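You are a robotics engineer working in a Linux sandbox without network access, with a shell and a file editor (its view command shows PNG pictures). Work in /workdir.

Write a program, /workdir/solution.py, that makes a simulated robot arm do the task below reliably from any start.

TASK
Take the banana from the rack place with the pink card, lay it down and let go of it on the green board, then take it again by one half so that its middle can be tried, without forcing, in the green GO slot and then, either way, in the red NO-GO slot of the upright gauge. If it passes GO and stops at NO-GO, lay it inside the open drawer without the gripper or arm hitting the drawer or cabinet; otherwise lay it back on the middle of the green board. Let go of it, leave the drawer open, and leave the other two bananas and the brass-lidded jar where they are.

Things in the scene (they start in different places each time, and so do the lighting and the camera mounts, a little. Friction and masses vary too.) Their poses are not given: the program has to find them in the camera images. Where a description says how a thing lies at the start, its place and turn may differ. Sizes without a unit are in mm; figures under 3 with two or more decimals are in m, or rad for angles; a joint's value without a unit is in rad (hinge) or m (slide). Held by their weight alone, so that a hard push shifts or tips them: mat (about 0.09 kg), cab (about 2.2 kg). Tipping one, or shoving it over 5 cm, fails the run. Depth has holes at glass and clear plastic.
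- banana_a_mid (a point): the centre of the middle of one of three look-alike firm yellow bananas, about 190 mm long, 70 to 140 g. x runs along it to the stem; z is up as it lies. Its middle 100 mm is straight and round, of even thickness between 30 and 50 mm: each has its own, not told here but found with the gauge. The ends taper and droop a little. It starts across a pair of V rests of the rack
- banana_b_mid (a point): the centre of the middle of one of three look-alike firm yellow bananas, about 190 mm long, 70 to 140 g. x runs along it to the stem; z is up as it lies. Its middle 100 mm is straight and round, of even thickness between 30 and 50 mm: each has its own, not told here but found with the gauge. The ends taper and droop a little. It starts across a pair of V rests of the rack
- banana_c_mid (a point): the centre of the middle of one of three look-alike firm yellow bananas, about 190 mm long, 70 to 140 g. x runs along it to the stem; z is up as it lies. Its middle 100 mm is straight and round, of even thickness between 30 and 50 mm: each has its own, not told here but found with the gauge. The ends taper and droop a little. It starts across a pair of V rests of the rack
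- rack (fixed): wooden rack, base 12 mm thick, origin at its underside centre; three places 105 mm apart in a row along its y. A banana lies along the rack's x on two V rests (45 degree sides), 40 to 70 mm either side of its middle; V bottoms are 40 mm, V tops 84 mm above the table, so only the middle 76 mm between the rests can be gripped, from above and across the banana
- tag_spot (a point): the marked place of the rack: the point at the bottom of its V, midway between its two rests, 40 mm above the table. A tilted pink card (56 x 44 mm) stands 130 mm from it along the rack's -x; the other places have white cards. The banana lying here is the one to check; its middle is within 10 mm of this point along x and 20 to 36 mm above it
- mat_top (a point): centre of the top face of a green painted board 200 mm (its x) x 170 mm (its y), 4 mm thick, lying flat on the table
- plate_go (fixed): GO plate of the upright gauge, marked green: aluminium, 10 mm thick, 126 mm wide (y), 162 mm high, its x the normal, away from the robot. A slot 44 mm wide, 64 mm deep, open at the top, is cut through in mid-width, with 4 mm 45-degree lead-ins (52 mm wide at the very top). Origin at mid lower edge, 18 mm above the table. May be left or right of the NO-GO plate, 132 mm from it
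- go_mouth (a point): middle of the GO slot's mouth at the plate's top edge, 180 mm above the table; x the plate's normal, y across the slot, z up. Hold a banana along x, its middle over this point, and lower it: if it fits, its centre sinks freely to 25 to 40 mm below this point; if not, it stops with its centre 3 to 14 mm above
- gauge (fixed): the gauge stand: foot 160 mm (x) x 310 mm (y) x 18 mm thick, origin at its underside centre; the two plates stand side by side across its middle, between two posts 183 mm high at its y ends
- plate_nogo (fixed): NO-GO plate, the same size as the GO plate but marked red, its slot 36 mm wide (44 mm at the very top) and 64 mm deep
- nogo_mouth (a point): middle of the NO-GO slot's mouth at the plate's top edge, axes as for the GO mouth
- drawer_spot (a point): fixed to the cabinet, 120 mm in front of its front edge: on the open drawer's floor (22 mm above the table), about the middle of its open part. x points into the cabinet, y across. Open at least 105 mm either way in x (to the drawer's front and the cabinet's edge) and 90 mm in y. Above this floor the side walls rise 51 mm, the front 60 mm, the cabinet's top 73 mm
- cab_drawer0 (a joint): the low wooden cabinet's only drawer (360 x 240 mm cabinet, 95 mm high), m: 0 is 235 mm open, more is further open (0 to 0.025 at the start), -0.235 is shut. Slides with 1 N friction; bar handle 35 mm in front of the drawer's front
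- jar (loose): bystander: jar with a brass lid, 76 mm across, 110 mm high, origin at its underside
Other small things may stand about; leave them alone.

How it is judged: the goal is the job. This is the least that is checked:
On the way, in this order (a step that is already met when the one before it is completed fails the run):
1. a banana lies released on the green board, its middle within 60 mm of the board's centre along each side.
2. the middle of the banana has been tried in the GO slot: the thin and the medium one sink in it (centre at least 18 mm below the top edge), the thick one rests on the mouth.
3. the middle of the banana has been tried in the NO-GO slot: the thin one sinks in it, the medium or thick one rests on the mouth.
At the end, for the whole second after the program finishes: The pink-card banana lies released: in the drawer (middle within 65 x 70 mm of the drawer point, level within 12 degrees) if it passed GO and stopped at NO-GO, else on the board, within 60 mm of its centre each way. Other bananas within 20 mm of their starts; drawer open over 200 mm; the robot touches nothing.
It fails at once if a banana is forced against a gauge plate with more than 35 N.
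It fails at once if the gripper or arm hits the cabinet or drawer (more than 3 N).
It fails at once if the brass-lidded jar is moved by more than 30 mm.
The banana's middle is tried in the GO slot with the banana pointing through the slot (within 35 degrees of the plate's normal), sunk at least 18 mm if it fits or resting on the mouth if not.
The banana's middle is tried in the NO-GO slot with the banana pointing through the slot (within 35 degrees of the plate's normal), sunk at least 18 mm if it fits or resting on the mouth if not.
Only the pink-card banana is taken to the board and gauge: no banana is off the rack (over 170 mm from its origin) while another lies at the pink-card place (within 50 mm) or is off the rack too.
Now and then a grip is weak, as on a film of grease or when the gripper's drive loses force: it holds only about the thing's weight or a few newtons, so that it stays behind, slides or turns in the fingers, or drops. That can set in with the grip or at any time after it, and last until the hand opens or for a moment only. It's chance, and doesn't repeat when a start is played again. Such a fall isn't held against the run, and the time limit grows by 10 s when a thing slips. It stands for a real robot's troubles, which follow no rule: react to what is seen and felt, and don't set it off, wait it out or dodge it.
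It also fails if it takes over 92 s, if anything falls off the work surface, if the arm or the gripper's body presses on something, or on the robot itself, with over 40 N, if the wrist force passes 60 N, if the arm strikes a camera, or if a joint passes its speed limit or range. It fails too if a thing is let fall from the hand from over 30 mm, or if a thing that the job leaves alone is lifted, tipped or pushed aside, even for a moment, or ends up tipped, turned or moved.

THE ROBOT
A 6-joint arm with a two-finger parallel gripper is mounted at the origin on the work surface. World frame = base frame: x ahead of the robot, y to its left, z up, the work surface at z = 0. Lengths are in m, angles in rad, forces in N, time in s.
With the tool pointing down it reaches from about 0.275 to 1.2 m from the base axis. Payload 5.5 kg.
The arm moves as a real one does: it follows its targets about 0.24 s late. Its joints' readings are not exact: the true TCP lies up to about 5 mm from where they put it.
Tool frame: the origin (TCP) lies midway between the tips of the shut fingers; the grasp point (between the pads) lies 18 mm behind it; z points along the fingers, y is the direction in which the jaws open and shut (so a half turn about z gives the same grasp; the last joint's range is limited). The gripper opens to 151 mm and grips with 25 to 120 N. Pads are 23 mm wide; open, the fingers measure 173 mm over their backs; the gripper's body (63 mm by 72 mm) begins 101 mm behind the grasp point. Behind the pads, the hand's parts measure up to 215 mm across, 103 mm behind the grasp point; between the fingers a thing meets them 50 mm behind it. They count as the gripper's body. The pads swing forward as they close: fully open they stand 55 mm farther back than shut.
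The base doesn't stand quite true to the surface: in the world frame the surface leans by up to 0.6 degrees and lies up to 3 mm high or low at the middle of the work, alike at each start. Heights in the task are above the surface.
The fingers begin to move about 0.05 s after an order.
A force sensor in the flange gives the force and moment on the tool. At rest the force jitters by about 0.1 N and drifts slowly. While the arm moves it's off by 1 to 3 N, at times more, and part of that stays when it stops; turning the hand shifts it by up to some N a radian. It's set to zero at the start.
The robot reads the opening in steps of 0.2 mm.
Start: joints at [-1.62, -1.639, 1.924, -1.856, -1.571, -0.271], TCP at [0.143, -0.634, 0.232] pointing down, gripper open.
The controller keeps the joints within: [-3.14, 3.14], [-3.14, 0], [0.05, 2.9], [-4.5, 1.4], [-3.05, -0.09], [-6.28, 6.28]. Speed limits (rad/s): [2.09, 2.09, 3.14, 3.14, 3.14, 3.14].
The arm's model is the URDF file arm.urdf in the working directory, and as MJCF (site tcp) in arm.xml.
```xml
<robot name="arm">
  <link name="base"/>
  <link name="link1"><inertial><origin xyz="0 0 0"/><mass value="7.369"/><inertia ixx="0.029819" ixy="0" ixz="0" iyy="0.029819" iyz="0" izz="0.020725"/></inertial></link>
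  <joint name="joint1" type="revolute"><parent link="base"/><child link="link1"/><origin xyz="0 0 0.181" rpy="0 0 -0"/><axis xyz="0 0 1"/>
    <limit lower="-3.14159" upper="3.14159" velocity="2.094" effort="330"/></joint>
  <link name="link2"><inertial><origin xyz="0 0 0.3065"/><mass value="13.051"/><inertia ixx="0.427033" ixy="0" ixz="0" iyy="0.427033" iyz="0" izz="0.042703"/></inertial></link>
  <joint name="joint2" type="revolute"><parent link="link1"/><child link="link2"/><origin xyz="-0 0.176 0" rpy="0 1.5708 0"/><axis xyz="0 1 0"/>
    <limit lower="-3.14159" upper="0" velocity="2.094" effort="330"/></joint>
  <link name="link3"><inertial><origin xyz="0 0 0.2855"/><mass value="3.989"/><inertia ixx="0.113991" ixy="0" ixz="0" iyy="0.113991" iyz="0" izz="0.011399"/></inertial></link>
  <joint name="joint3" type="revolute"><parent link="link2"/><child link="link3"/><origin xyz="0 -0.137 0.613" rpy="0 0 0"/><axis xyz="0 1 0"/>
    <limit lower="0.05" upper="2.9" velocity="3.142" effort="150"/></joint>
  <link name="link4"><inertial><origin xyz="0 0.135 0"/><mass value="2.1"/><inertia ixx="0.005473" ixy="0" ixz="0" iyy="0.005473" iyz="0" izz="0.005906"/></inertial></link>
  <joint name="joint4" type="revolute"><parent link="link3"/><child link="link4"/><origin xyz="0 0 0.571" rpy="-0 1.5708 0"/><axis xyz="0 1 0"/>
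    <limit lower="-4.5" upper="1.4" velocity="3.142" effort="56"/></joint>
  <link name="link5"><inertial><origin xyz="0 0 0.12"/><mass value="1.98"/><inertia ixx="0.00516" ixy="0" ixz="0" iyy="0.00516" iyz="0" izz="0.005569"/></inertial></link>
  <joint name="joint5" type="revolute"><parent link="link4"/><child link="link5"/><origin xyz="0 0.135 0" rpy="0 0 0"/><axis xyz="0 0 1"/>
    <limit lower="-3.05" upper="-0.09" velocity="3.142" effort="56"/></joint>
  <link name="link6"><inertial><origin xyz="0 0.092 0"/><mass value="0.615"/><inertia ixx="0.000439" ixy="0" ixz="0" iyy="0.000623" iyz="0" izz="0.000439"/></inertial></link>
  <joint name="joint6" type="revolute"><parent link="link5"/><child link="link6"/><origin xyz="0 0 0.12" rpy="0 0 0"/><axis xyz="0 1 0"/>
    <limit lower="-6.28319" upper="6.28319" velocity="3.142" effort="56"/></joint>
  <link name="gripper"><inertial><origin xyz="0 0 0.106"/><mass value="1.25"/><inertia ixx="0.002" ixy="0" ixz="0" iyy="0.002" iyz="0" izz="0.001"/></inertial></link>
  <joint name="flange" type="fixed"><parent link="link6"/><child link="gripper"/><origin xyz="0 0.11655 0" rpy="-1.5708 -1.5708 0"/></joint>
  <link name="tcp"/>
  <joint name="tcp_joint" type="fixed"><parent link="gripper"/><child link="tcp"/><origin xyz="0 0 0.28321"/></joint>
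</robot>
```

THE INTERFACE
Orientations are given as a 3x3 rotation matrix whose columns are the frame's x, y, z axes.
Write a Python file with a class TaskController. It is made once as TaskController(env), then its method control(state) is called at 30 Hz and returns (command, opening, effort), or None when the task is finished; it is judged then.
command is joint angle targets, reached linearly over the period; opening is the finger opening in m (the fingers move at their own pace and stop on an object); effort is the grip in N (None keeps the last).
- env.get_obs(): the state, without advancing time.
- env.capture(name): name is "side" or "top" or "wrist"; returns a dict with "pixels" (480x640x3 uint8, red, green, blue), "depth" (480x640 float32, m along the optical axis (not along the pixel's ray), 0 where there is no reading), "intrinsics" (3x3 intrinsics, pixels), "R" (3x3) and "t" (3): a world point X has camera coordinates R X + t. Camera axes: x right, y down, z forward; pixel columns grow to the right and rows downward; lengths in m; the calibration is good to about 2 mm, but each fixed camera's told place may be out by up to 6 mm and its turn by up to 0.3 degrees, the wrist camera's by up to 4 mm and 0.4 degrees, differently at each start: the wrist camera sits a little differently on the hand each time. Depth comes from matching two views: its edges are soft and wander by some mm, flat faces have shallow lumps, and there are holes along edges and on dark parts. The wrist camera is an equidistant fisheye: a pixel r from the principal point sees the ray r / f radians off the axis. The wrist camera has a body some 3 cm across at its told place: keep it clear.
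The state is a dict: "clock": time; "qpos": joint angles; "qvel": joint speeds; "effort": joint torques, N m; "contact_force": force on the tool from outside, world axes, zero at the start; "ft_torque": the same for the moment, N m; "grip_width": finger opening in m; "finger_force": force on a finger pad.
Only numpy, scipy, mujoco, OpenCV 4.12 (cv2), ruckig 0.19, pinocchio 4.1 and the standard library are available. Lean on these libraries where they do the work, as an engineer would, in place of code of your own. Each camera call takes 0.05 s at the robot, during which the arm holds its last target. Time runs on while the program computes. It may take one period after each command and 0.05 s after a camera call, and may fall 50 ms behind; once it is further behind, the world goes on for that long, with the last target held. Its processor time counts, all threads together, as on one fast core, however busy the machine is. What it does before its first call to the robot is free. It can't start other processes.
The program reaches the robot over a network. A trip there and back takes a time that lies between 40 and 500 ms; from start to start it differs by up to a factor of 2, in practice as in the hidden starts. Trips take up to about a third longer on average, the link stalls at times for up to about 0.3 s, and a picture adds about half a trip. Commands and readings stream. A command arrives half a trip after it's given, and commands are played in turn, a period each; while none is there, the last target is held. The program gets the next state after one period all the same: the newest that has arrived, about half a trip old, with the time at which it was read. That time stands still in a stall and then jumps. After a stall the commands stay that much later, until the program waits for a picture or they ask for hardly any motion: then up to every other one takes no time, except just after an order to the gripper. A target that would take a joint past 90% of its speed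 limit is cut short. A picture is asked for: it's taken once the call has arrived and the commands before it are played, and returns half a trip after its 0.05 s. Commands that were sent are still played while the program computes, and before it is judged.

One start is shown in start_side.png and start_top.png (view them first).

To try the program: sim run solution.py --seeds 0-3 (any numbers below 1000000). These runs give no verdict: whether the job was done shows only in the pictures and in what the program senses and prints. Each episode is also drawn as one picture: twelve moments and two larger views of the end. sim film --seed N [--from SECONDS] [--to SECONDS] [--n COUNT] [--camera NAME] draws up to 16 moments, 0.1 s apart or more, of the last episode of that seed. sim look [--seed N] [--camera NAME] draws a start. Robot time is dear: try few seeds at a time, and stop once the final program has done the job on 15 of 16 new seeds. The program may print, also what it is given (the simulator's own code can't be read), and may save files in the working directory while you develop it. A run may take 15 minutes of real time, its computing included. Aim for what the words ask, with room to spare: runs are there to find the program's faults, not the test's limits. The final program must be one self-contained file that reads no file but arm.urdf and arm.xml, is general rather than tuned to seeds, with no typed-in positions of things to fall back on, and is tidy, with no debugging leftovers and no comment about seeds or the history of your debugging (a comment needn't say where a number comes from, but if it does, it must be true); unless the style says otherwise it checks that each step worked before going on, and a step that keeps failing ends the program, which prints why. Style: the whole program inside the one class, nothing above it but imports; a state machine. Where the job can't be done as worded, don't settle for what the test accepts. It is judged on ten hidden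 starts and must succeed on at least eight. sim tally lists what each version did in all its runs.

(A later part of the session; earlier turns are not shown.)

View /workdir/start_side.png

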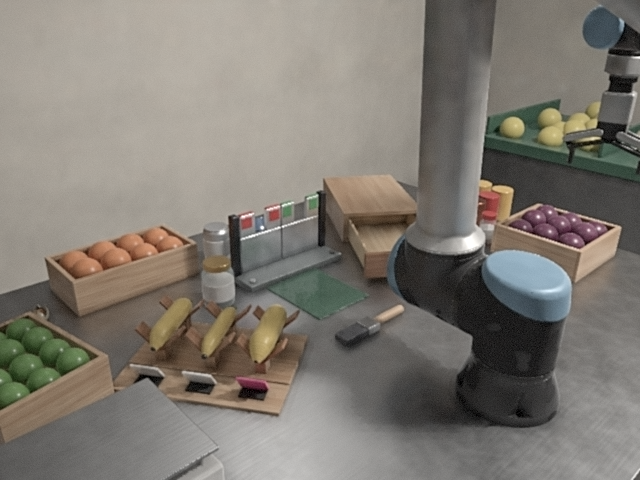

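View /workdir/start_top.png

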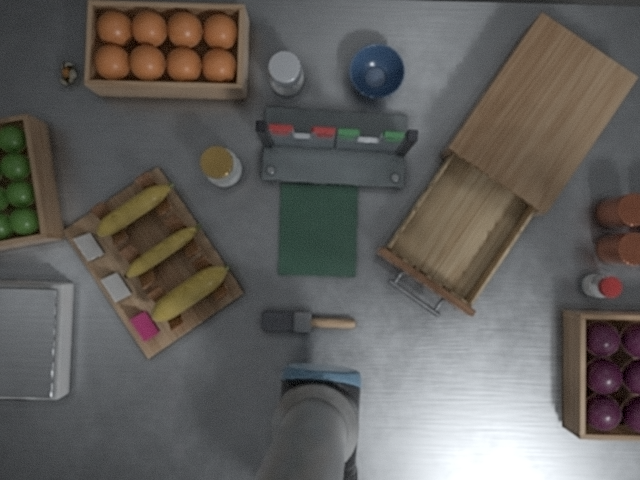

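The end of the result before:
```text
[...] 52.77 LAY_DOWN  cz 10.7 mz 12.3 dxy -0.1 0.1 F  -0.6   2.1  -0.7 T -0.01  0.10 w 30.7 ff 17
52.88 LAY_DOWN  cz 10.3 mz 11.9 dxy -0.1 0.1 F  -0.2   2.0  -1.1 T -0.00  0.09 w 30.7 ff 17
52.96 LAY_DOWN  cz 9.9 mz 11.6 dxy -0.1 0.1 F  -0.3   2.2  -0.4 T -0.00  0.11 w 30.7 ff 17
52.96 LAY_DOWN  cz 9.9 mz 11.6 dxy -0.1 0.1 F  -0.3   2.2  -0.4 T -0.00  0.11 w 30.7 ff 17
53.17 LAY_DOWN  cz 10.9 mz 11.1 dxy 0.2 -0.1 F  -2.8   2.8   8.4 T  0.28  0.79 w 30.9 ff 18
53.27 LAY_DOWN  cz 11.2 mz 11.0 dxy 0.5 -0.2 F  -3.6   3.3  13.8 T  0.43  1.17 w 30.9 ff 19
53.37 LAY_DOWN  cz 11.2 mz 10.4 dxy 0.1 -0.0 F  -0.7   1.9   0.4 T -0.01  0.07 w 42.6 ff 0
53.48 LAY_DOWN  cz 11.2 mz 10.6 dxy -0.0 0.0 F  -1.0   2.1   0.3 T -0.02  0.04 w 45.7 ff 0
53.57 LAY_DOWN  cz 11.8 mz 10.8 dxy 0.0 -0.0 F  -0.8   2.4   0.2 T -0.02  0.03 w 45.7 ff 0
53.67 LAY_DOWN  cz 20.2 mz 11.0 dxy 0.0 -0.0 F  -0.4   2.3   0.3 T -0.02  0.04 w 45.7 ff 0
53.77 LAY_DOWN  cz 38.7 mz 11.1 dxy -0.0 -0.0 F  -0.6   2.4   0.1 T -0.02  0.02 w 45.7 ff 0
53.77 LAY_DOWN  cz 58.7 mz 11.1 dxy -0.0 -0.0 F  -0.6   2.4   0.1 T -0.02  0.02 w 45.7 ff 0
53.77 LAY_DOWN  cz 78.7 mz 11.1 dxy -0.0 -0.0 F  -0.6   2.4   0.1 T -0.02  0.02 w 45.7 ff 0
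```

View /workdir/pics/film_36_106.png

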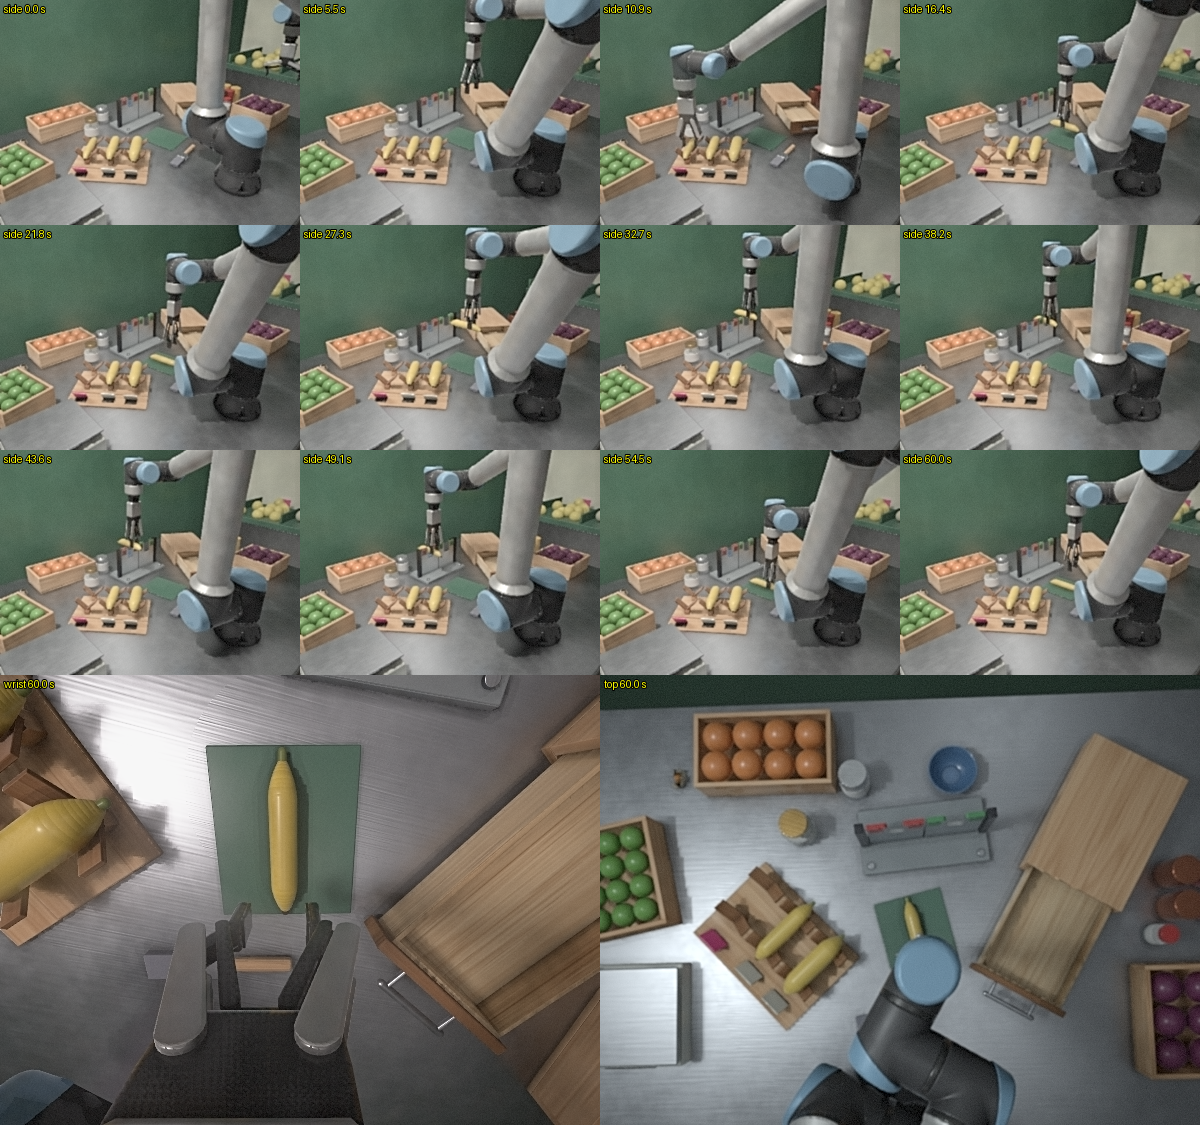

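```bash
cd /workdir && sim run solution.py --seeds 200-203 2>&1 | tee f1.txt
```

```text
seed 200: ran (56.86 s, 0.25 s of it while the program computed)
  peaks (forces smoothed over 0.04 s; joint_speed as a share of its limit): {'wrist_N': 6.58, 'joint_speed': 0.61}
  printed:
    [ 41.9 s] GO: rests on the mouth, centre +7 mm from the top edge
    [ 48.0 s] NO-GO: rests on the mouth, centre +13 mm from the top edge
    [ 55.5 s] done: the banana lies on the board
seed 201: ran (57.24 s, 0.25 s of it while the program computed)
  peaks (forces smoothed over 0.04 s; joint_speed as a share of its limit): {'wrist_N': 15.05, 'joint_speed': 0.54}
  printed:
    [ 37.1 s] GO: sinks, centre -29 mm from the top edge
    [ 48.0 s] NO-GO: sinks, centre -29 mm from the top edge
    [ 55.8 s] done: the banana lies on the board
seed 202: ran (49.91 s, 0.29 s of it while the program computed)
  peaks (forces smoothed over 0.04 s; joint_speed as a share of its limit): {'wrist_N': 10.81, 'joint_speed': 0.45}
  printed:
    [ 34.3 s] GO: rests on the mouth, centre +6 mm from the top edge
    [ 40.5 s] NO-GO: rests on the mouth, centre +13 mm from the top edge
    [ 48.5 s] done: the banana lies on the board
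seed 203: ran (58.71 s, 0.29 s of it while the program computed)
  peaks (forces smoothed over 0.04 s; joint_speed as a share of its limit): {'wrist_N': 13.97, 'joint_speed': 0.56}
  printed:
    [ 38.1 s] GO: sinks, centre -29 mm from the top edge
    [ 49.2 s] NO-GO: sinks, centre -29 mm from the top edge
    [ 57.3 s] done: the banana lies on the board
seed 200 drawn, picture: /workdir/pics/film_40_200.png
seed 201 drawn, picture: /workdir/pics/film_40_201.png
seed 202 drawn, picture: /workdir/pics/film_40_202.png
seed 203 drawn, picture: /workdir/pics/film_40_203.png
4 run
```

```bash
cd /workdir && cat > ends.py <<'E'
import cv2,sys,glob,numpy as np
rows=[]
for s in sys.argv[1:]:
    f=sorted(glob.glob(f'pics/film_*_{s}.png'),key=lambda p:int(p.split('_')[1]))[-1];im=cv2.imread(f)
    r=np.hstack([np.vstack([im[0:225,0:300],im[450:675,900:1200]]),im[675:1125]]);cv2.putText(r,s,(310,440),0,1,(0,255,255),2);rows.append(r)
cv2.imwrite('m.png',np.vstack(rows))
E
python ends.py 200 201 202 203
```

View /workdir/m.png

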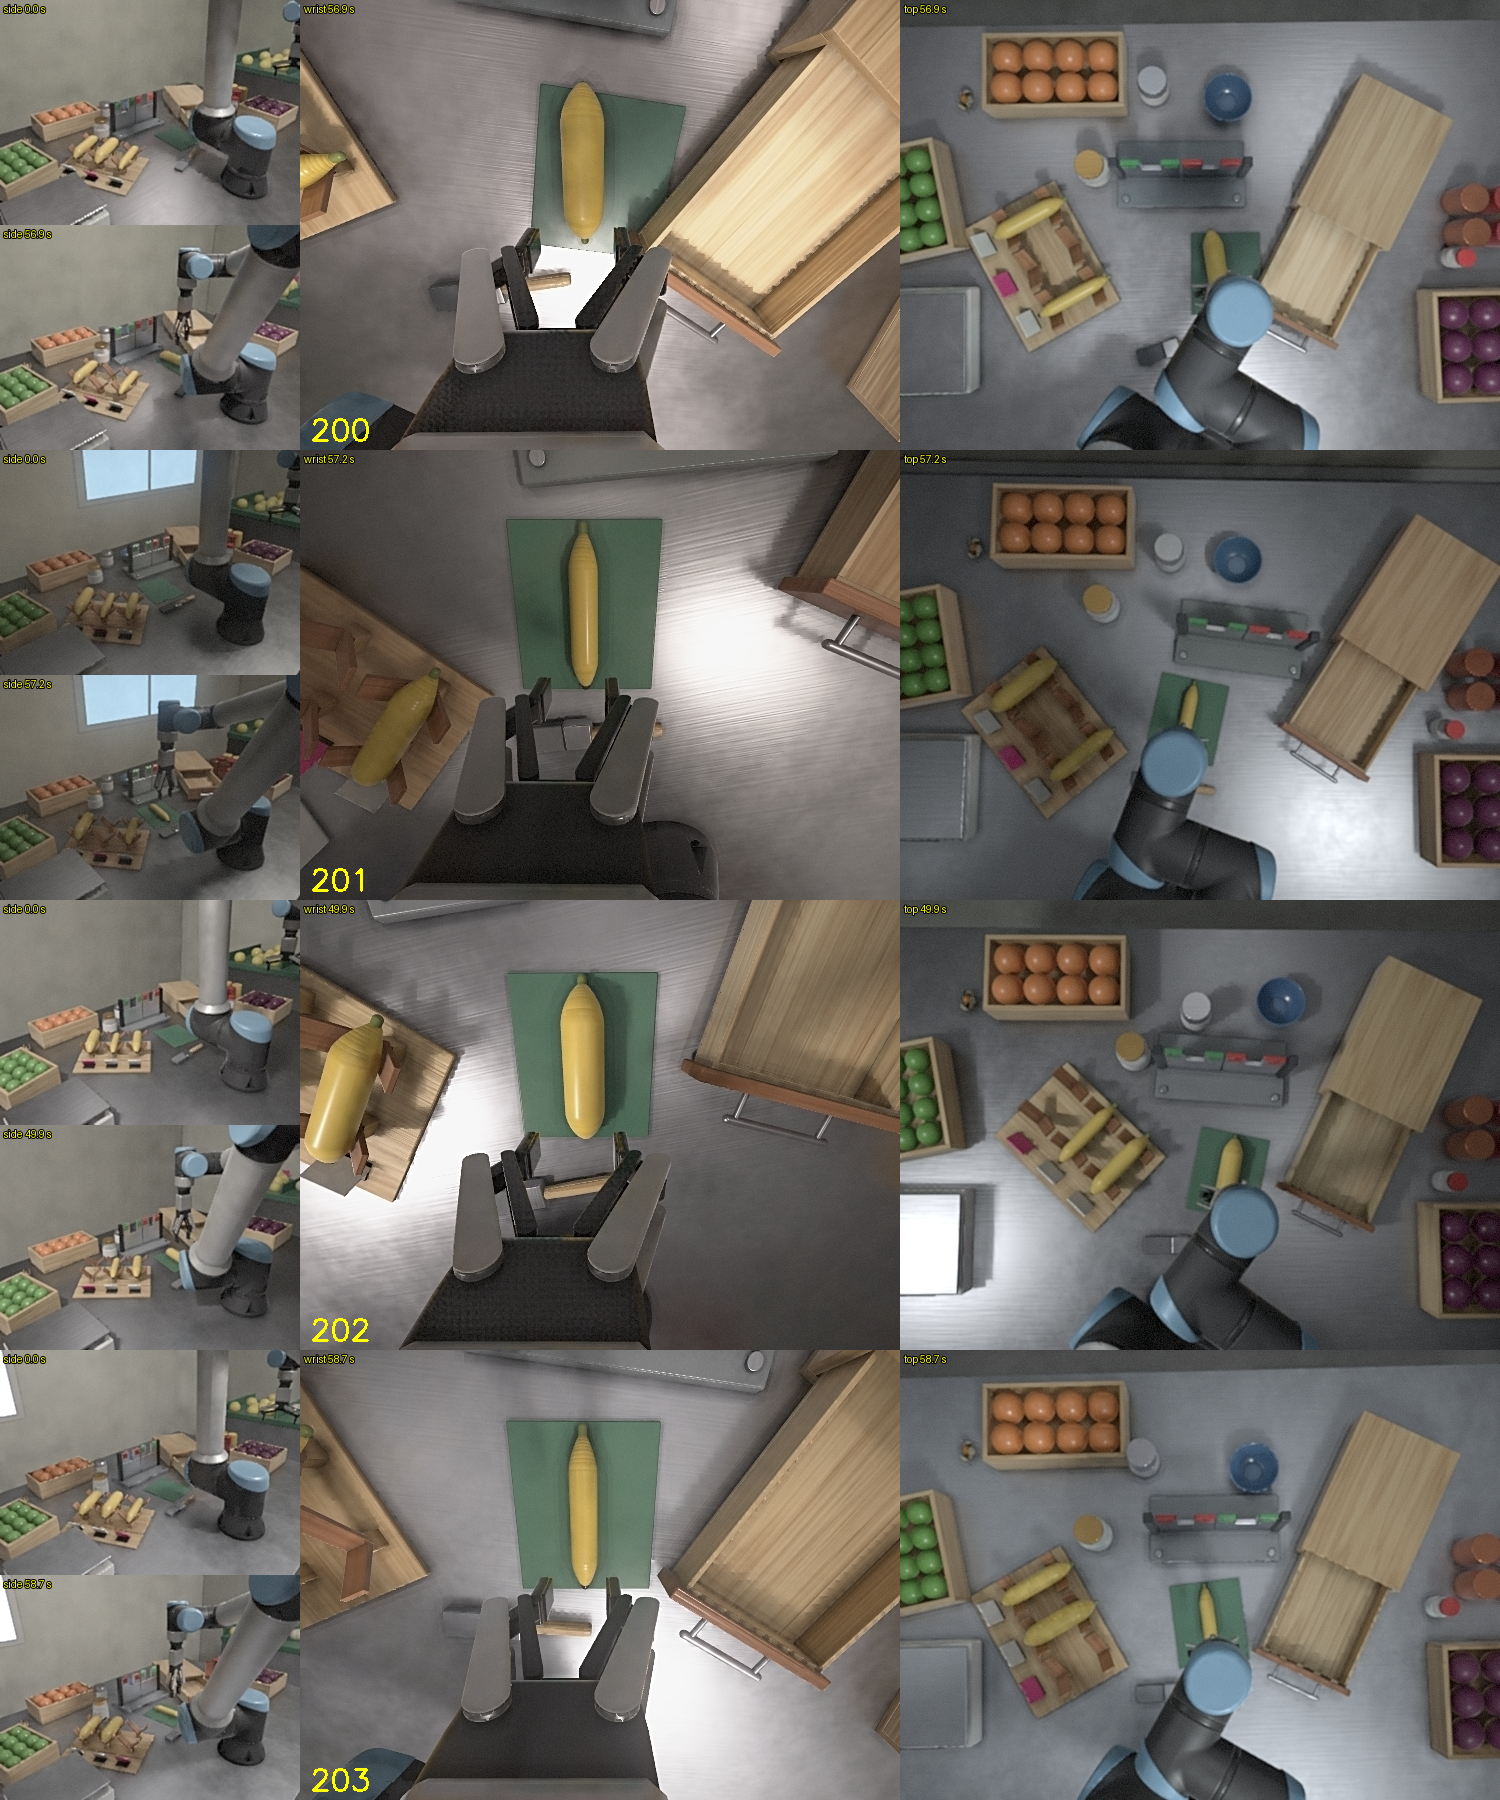

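```bash
cd /workdir && sim run solution.py --seeds 204-207 2>&1 | tee f2.txt; python ends.py 204 205 206 207
```

View /workdir/m.png

```text
seed 204: ran (52.63 s, 0.26 s of it while the program computed)
  peaks (forces smoothed over 0.04 s; joint_speed as a share of its limit): {'wrist_N': 12.79, 'joint_speed': 0.51}
  printed:
    [ 36.8 s] GO: sinks, centre -29 mm from the top edge
    [ 43.9 s] NO-GO: rests on the mouth, centre +5 mm from the top edge
    [ 51.2 s] done: the banana lies in the drawer
seed 205: ran (59.75 s, 0.25 s of it while the program computed)
  peaks (forces smoothed over 0.04 s; joint_speed as a share of its limit): {'wrist_N': 13.98, 'joint_speed': 0.57}
  printed:
    [ 43.2 s] GO: sinks, centre -29 mm from the top edge
    [ 50.2 s] NO-GO: rests on the mouth, centre +5 mm from the top edge
    [ 58.4 s] done: the banana lies in the drawer
seed 206: ran (48.83 s, 0.33 s of it while the program computed)
  peaks (forces smoothed over 0.04 s; joint_speed as a share of its limit): {'wrist_N': 12.31, 'joint_speed': 0.52}
  printed:
    [ 34.9 s] GO: rests on the mouth, centre +7 mm from the top edge
    [ 40.3 s] NO-GO: rests on the mouth, centre +13 mm from the top edge
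    [ 47.5 s] done: the banana lies on the board
seed 207: ran (57.04 s, 0.3 s of it while the program computed)
  peaks (forces smoothed over 0.04 s; joint_speed as a share of its limit): {'wrist_N': 15.68, 'joint_speed': 0.6}
  printed:
    [ 37.4 s] GO: sinks, centre -29 mm from the top edge
    [ 47.9 s] NO-GO: sinks, centre -29 mm from the top edge
    [ 55.7 s] done: the banana lies on the board
seed 204 drawn, picture: /workdir/pics/film_44_204.png
seed 205 drawn, picture: /workdir/pics/film_44_205.png
seed 206 drawn, picture: /workdir/pics/film_44_206.png
seed 207 drawn, picture: /workdir/pics/film_44_207.png
4 run
```

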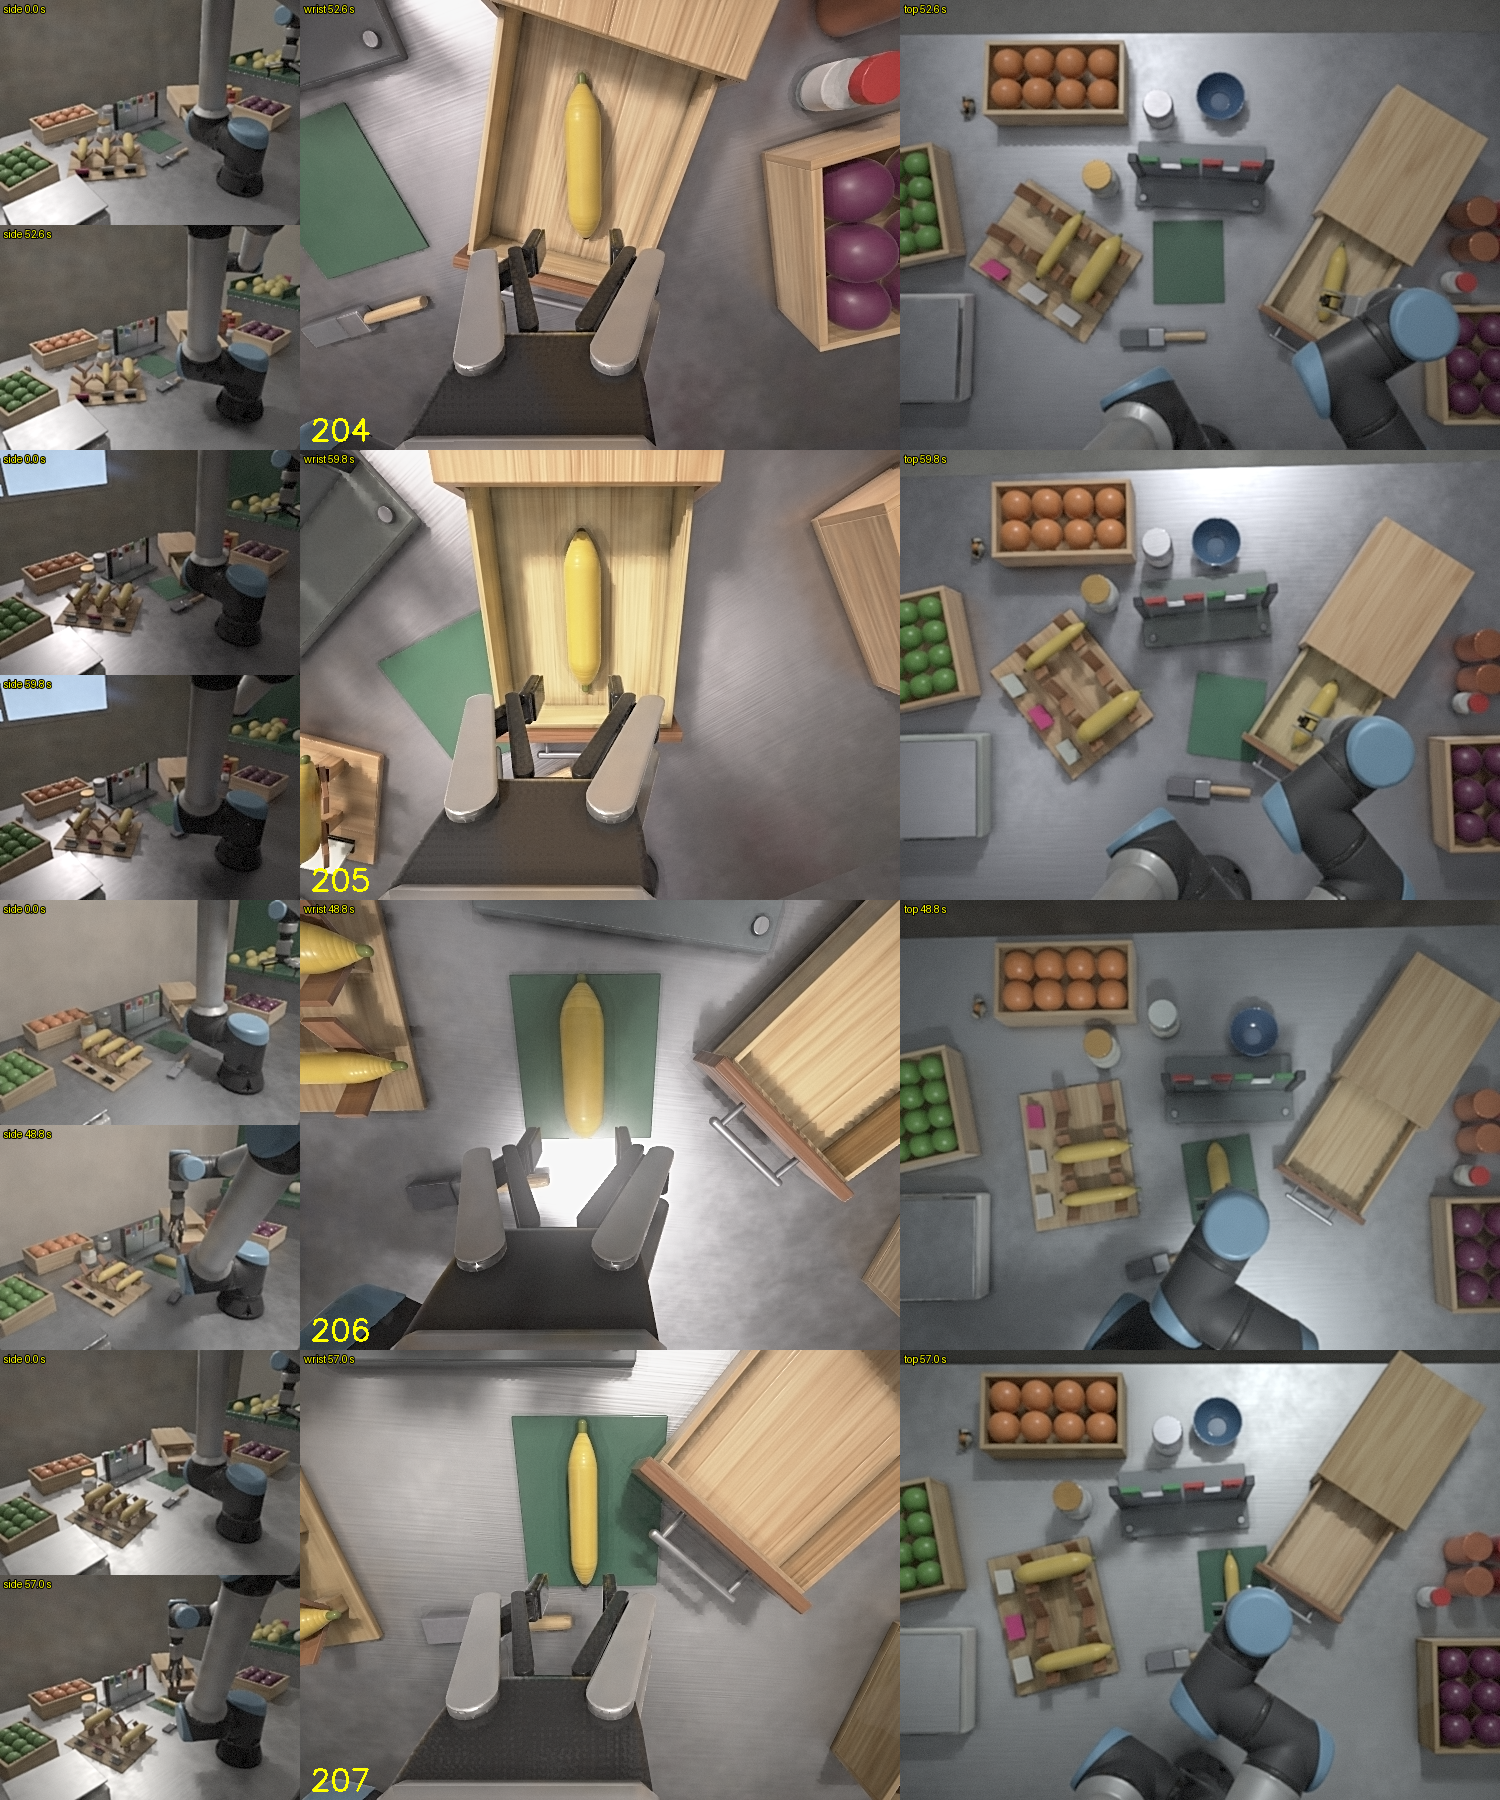

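```bash
cd /workdir && sim run solution.py --seeds 208-211 2>&1 | tee f3.txt; python ends.py 208 209 210 211
```

View /workdir/m.png

```text
seed 208: ran (58.2 s, 0.27 s of it while the program computed)
  peaks (forces smoothed over 0.04 s; joint_speed as a share of its limit): {'wrist_N': 11.06, 'joint_speed': 0.52}
  printed:
    [ 38.6 s] GO: sinks, centre -29 mm from the top edge
    [ 49.5 s] NO-GO: sinks, centre -29 mm from the top edge
    [ 56.8 s] done: the banana lies on the board
seed 209: ran (52.34 s, 0.28 s of it while the program computed)
  peaks (forces smoothed over 0.04 s; joint_speed as a share of its limit): {'wrist_N': 15.69, 'joint_speed': 0.46}
  printed:
    [ 36.9 s] GO: sinks, centre -29 mm from the top edge
    [ 43.9 s] NO-GO: rests on the mouth, centre +5 mm from the top edge
    [ 51.0 s] done: the banana lies in the drawer
seed 210: ran (53.27 s, 0.28 s of it while the program computed)
  peaks (forces smoothed over 0.04 s; joint_speed as a share of its limit): {'wrist_N': 13.0, 'joint_speed': 0.65}
  printed:
    [ 36.9 s] GO: sinks, centre -29 mm from the top edge
    [ 44.6 s] NO-GO: rests on the mouth, centre +5 mm from the top edge
    [ 51.8 s] done: the banana lies in the drawer
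seed 211: ran (49.1 s, 0.23 s of it while the program computed)
  peaks (forces smoothed over 0.04 s; joint_speed as a share of its limit): {'wrist_N': 11.91, 'joint_speed': 0.55}
  printed:
    [ 33.5 s] GO: rests on the mouth, centre +6 mm from the top edge
    [ 39.4 s] NO-GO: rests on the mouth, centre +13 mm from the top edge
    [ 47.7 s] done: the banana lies on the board
seed 208 drawn, picture: /workdir/pics/film_48_208.png
seed 209 drawn, picture: /workdir/pics/film_48_209.png
seed 210 drawn, picture: /workdir/pics/film_48_210.png
seed 211 drawn, picture: /workdir/pics/film_48_211.png
4 run
```

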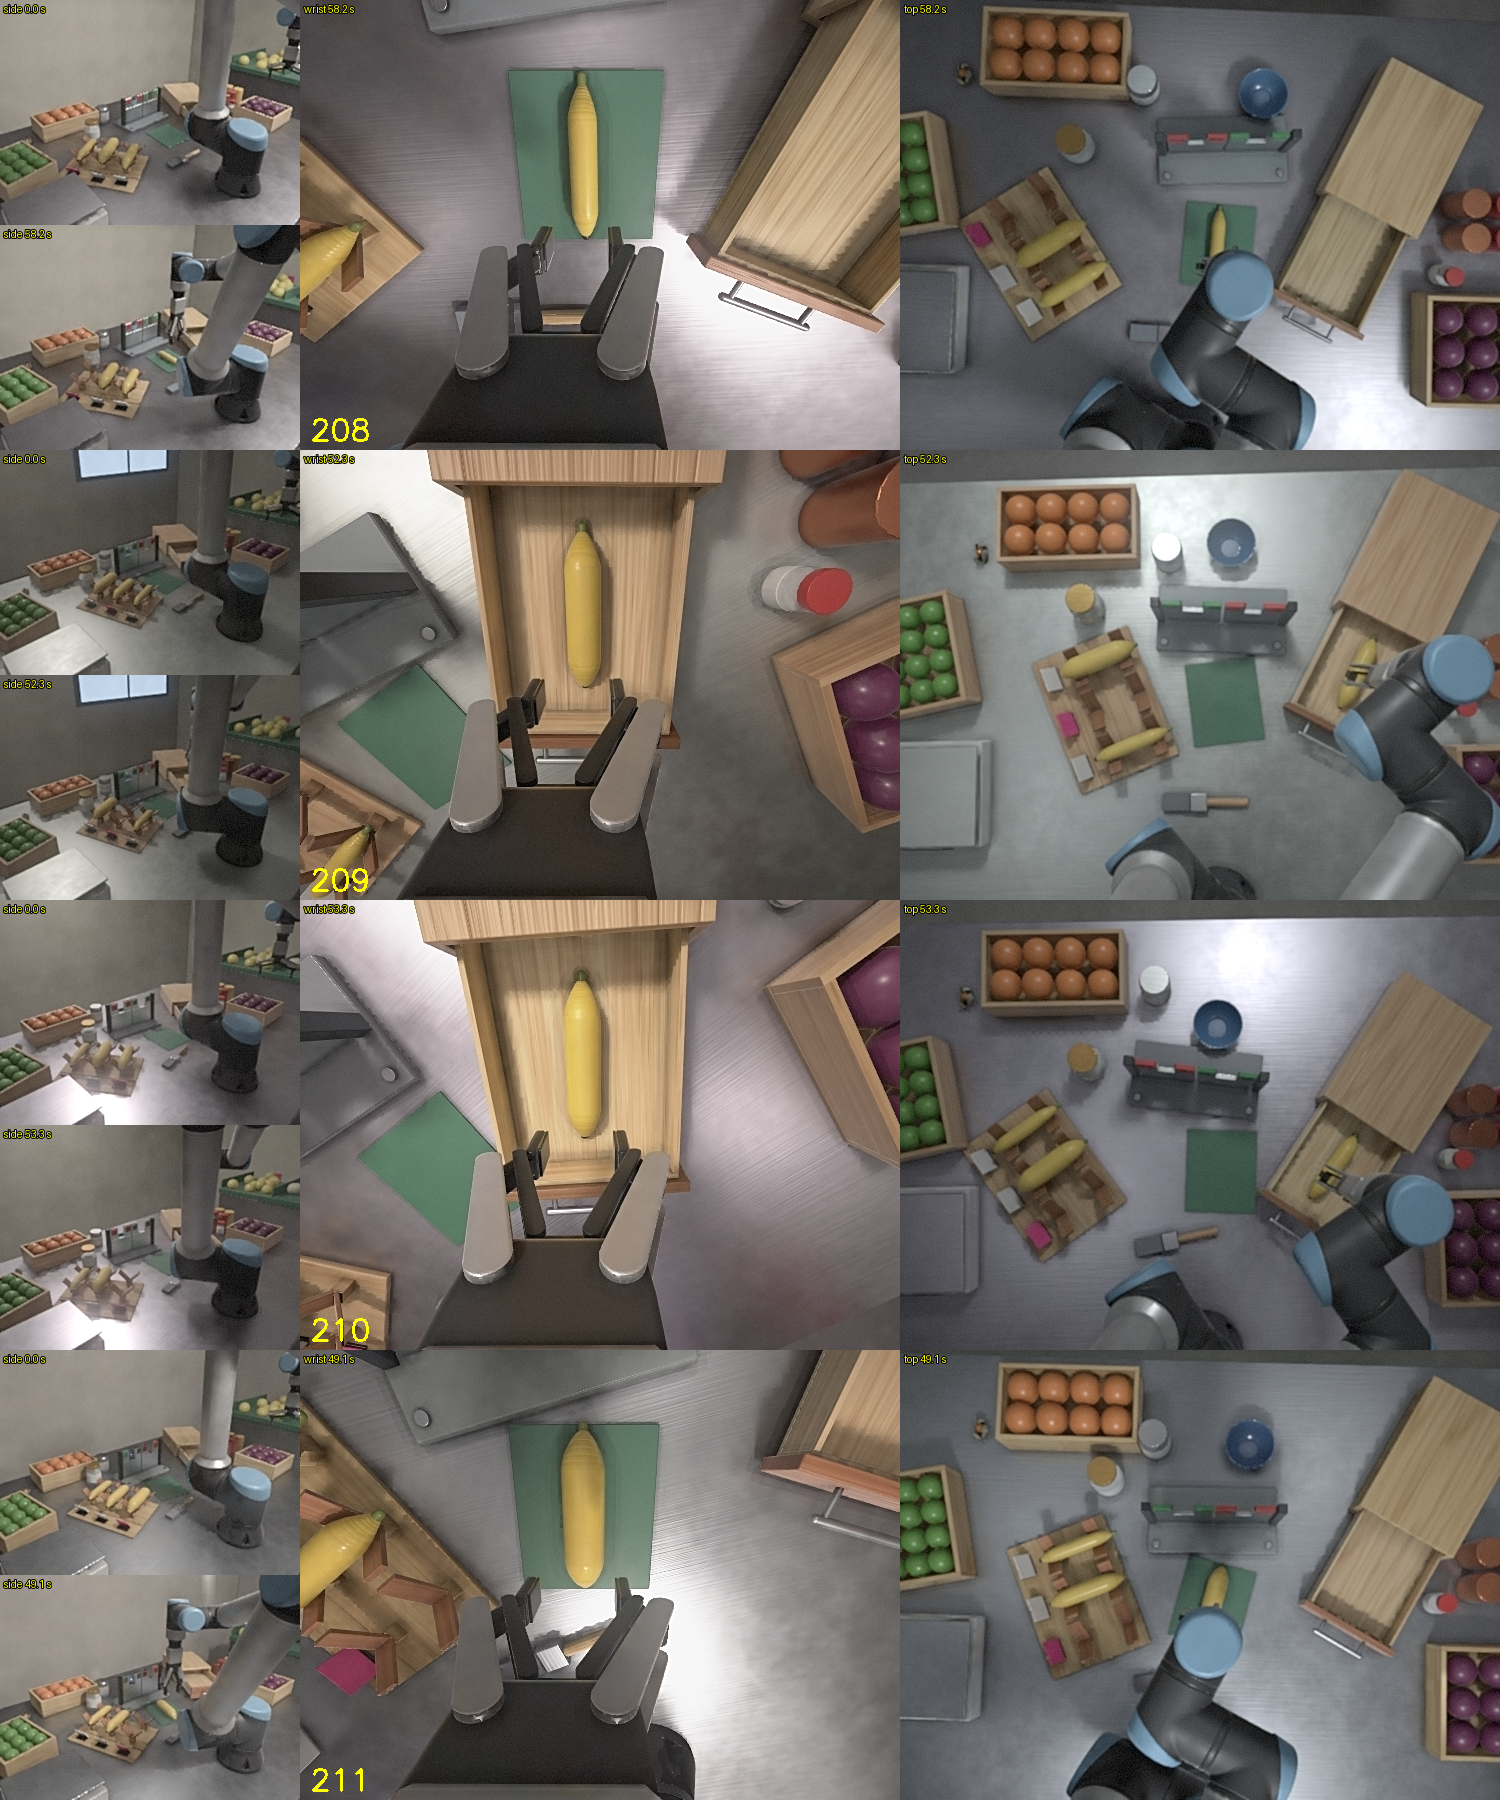

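```bash
cd /workdir && sim run solution.py --seeds 212-215 2>&1 | tee f4.txt; python ends.py 212 213 214 215; sim tally | tail -4
```

View /workdir/m.png

```text
seed 212: ran (56.6 s, 0.32 s of it while the program computed)
  peaks (forces smoothed over 0.04 s; joint_speed as a share of its limit): {'wrist_N': 13.76, 'joint_speed': 0.56}
  printed:
    [ 38.9 s] GO: sinks, centre -29 mm from the top edge
    [ 46.9 s] NO-GO: rests on the mouth, centre +5 mm from the top edge
    [ 55.2 s] done: the banana lies in the drawer
seed 213: ran (53.94 s, 0.29 s of it while the program computed)
  peaks (forces smoothed over 0.04 s; joint_speed as a share of its limit): {'wrist_N': 10.7, 'joint_speed': 0.53}
  printed:
    [ 37.5 s] GO: sinks, centre -29 mm from the top edge
    [ 44.7 s] NO-GO: rests on the mouth, centre +5 mm from the top edge
    [ 52.5 s] done: the banana lies in the drawer
seed 214: ran (55.03 s, 0.3 s of it while the program computed)
  peaks (forces smoothed over 0.04 s; joint_speed as a share of its limit): {'wrist_N': 11.08, 'joint_speed': 0.55}
  printed:
    [ 37.6 s] GO: sinks, centre -29 mm from the top edge
    [ 45.3 s] NO-GO: rests on the mouth, centre +5 mm from the top edge
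    [ 53.6 s] done: the banana lies in the drawer
seed 215: ran (46.59 s, 0.32 s of it while the program computed)
  peaks (forces smoothed over 0.04 s; joint_speed as a share of its limit): {'wrist_N': 17.98, 'joint_speed': 0.52}
  printed:
    [ 31.1 s] GO: rests on the mouth, centre +6 mm from the top edge
    [ 36.9 s] NO-GO: rests on the mouth, centre +13 mm from the top edge
    [ 45.2 s] done: the banana lies on the board
seed 212 drawn, picture: /workdir/pics/film_52_212.png
seed 213 drawn, picture: /workdir/pics/film_52_213.png
seed 214 drawn, picture: /workdir/pics/film_52_214.png
seed 215 drawn, picture: /workdir/pics/film_52_215.png
4 run
version 13, dev.py: 1 runs, on seeds 13; peak wrist force 23 N, highest fall 0 mm, largest shift of a thing to be left alone 0 mm
version 14, dev.py: 8 runs, on seeds 100-107; peak wrist force 22 N, highest fall 0 mm, largest shift of a thing to be left alone 0 mm
version 15, dev.py: 2 runs, on seeds 104,106; peak wrist force 17 N, highest fall 0 mm, largest shift of a thing to be left alone 0 mm
version 16, solution.py as it stands: 16 runs, on seeds 200-215; peak wrist force 18 N, highest fall 2 mm, largest shift of a thing to be left alone 0 mm
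```

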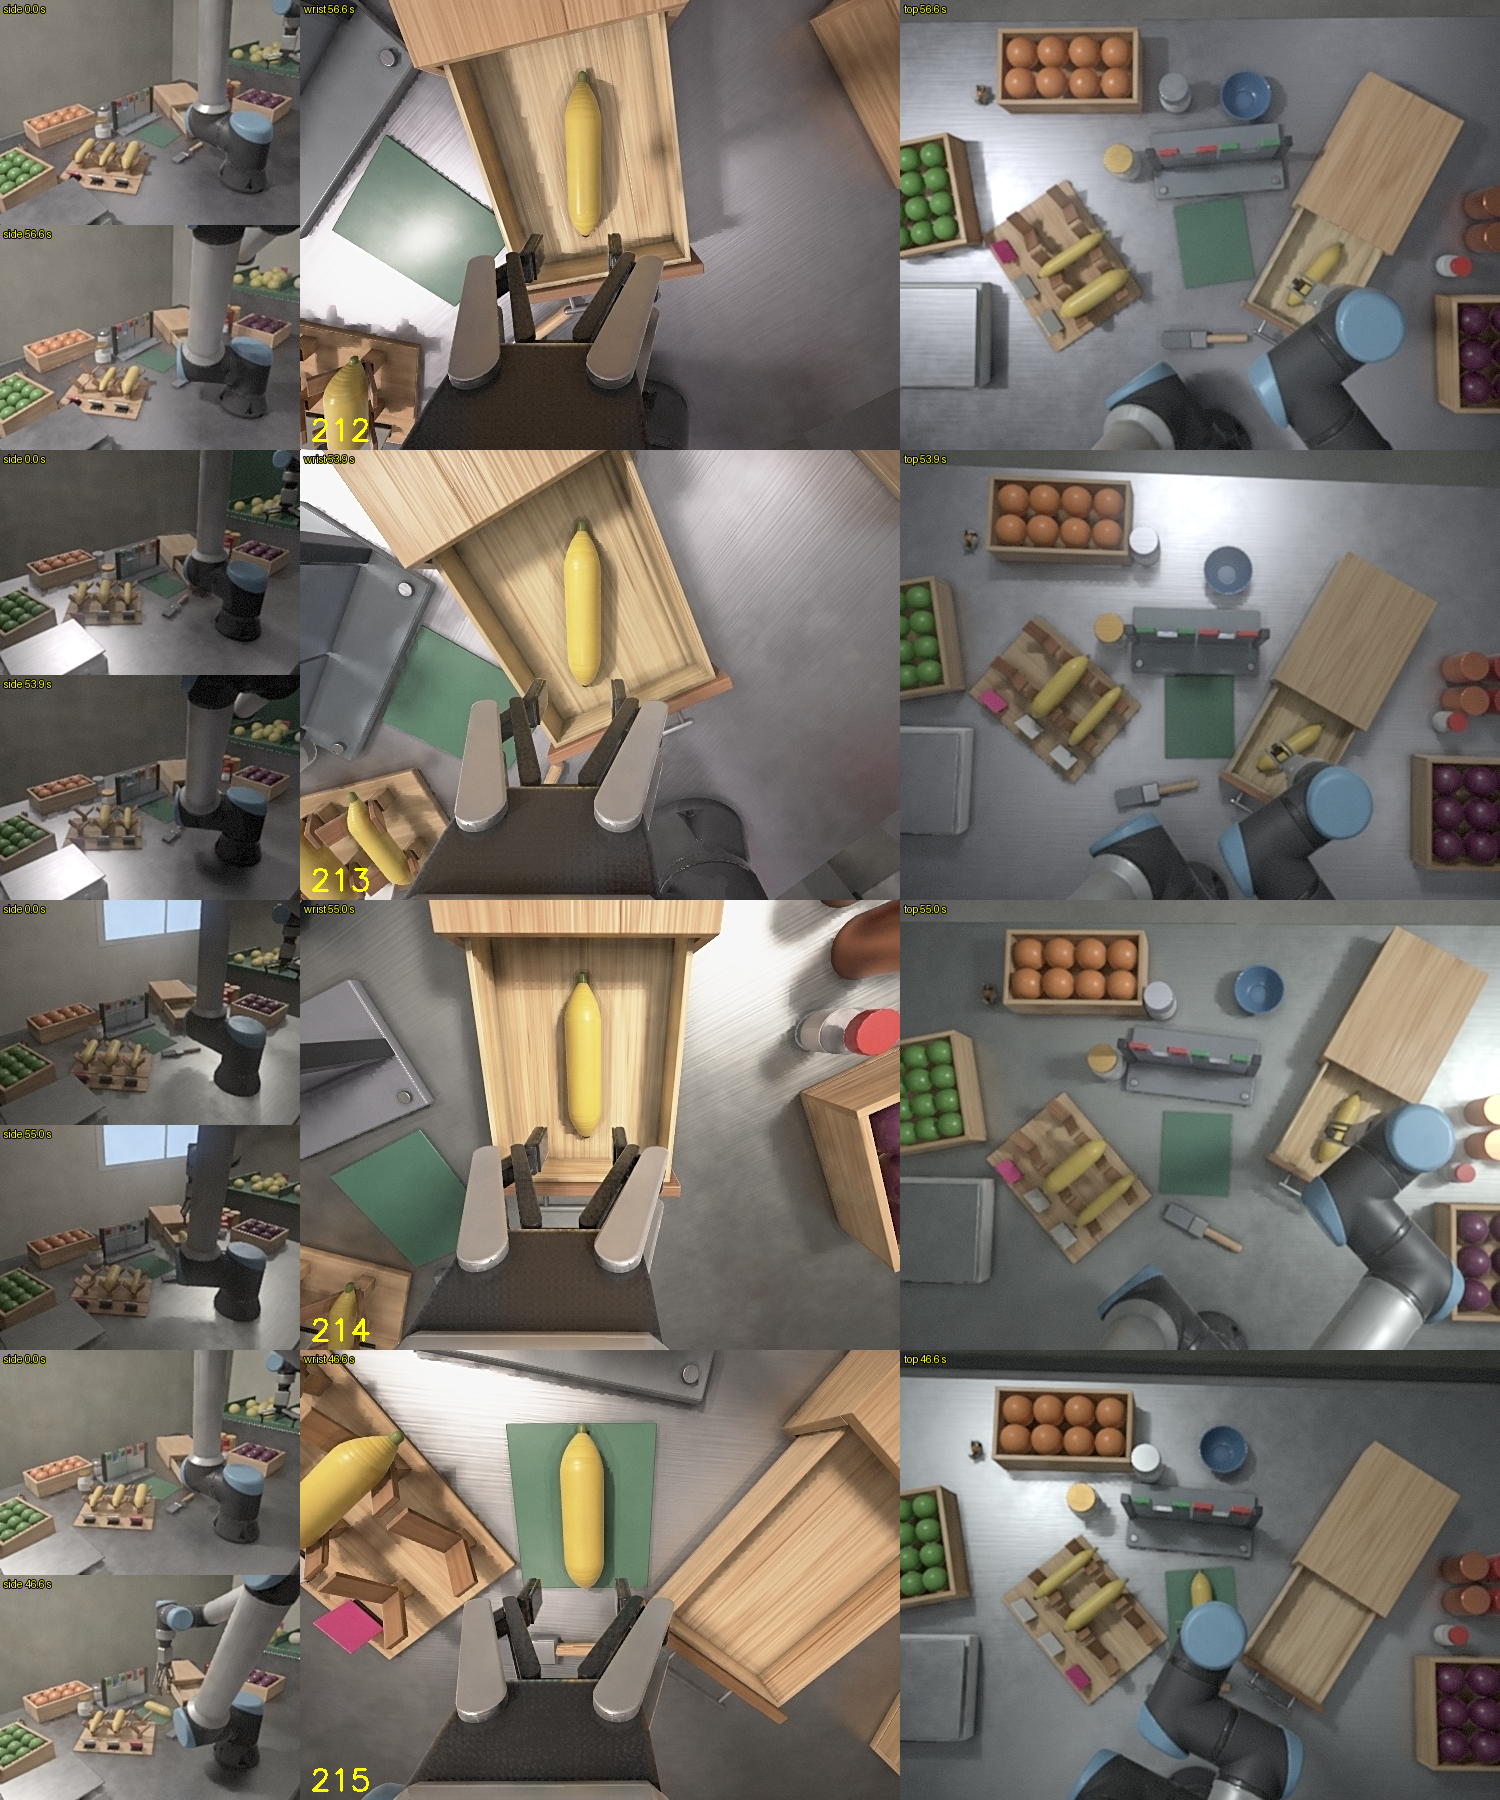

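```bash
cd /workdir && grep -n -i "seed\|debug\|todo\|pickle\|open(\|print(" solution.py; python - <<'E'
import ast
t=ast.parse(open('/workdir/solution.py').read());print([type(n).__name__ for n in t.body])
E
wc -l solution.py; sim tally | tail -1
```

```text
171:        print(f"[{self.obs['clock']:5.1f} s] {text}")
['ImportFrom', 'ImportFrom', 'ImportFrom', 'Import', 'Import', 'Import', 'ImportFrom', 'ImportFrom', 'ImportFrom', 'ClassDef']
1129 solution.py
version 16, solution.py as it stands: 16 runs, on seeds 200-215; peak wrist force 18 N, highest fall 2 mm, largest shift of a thing to be left alone 0 mm
```

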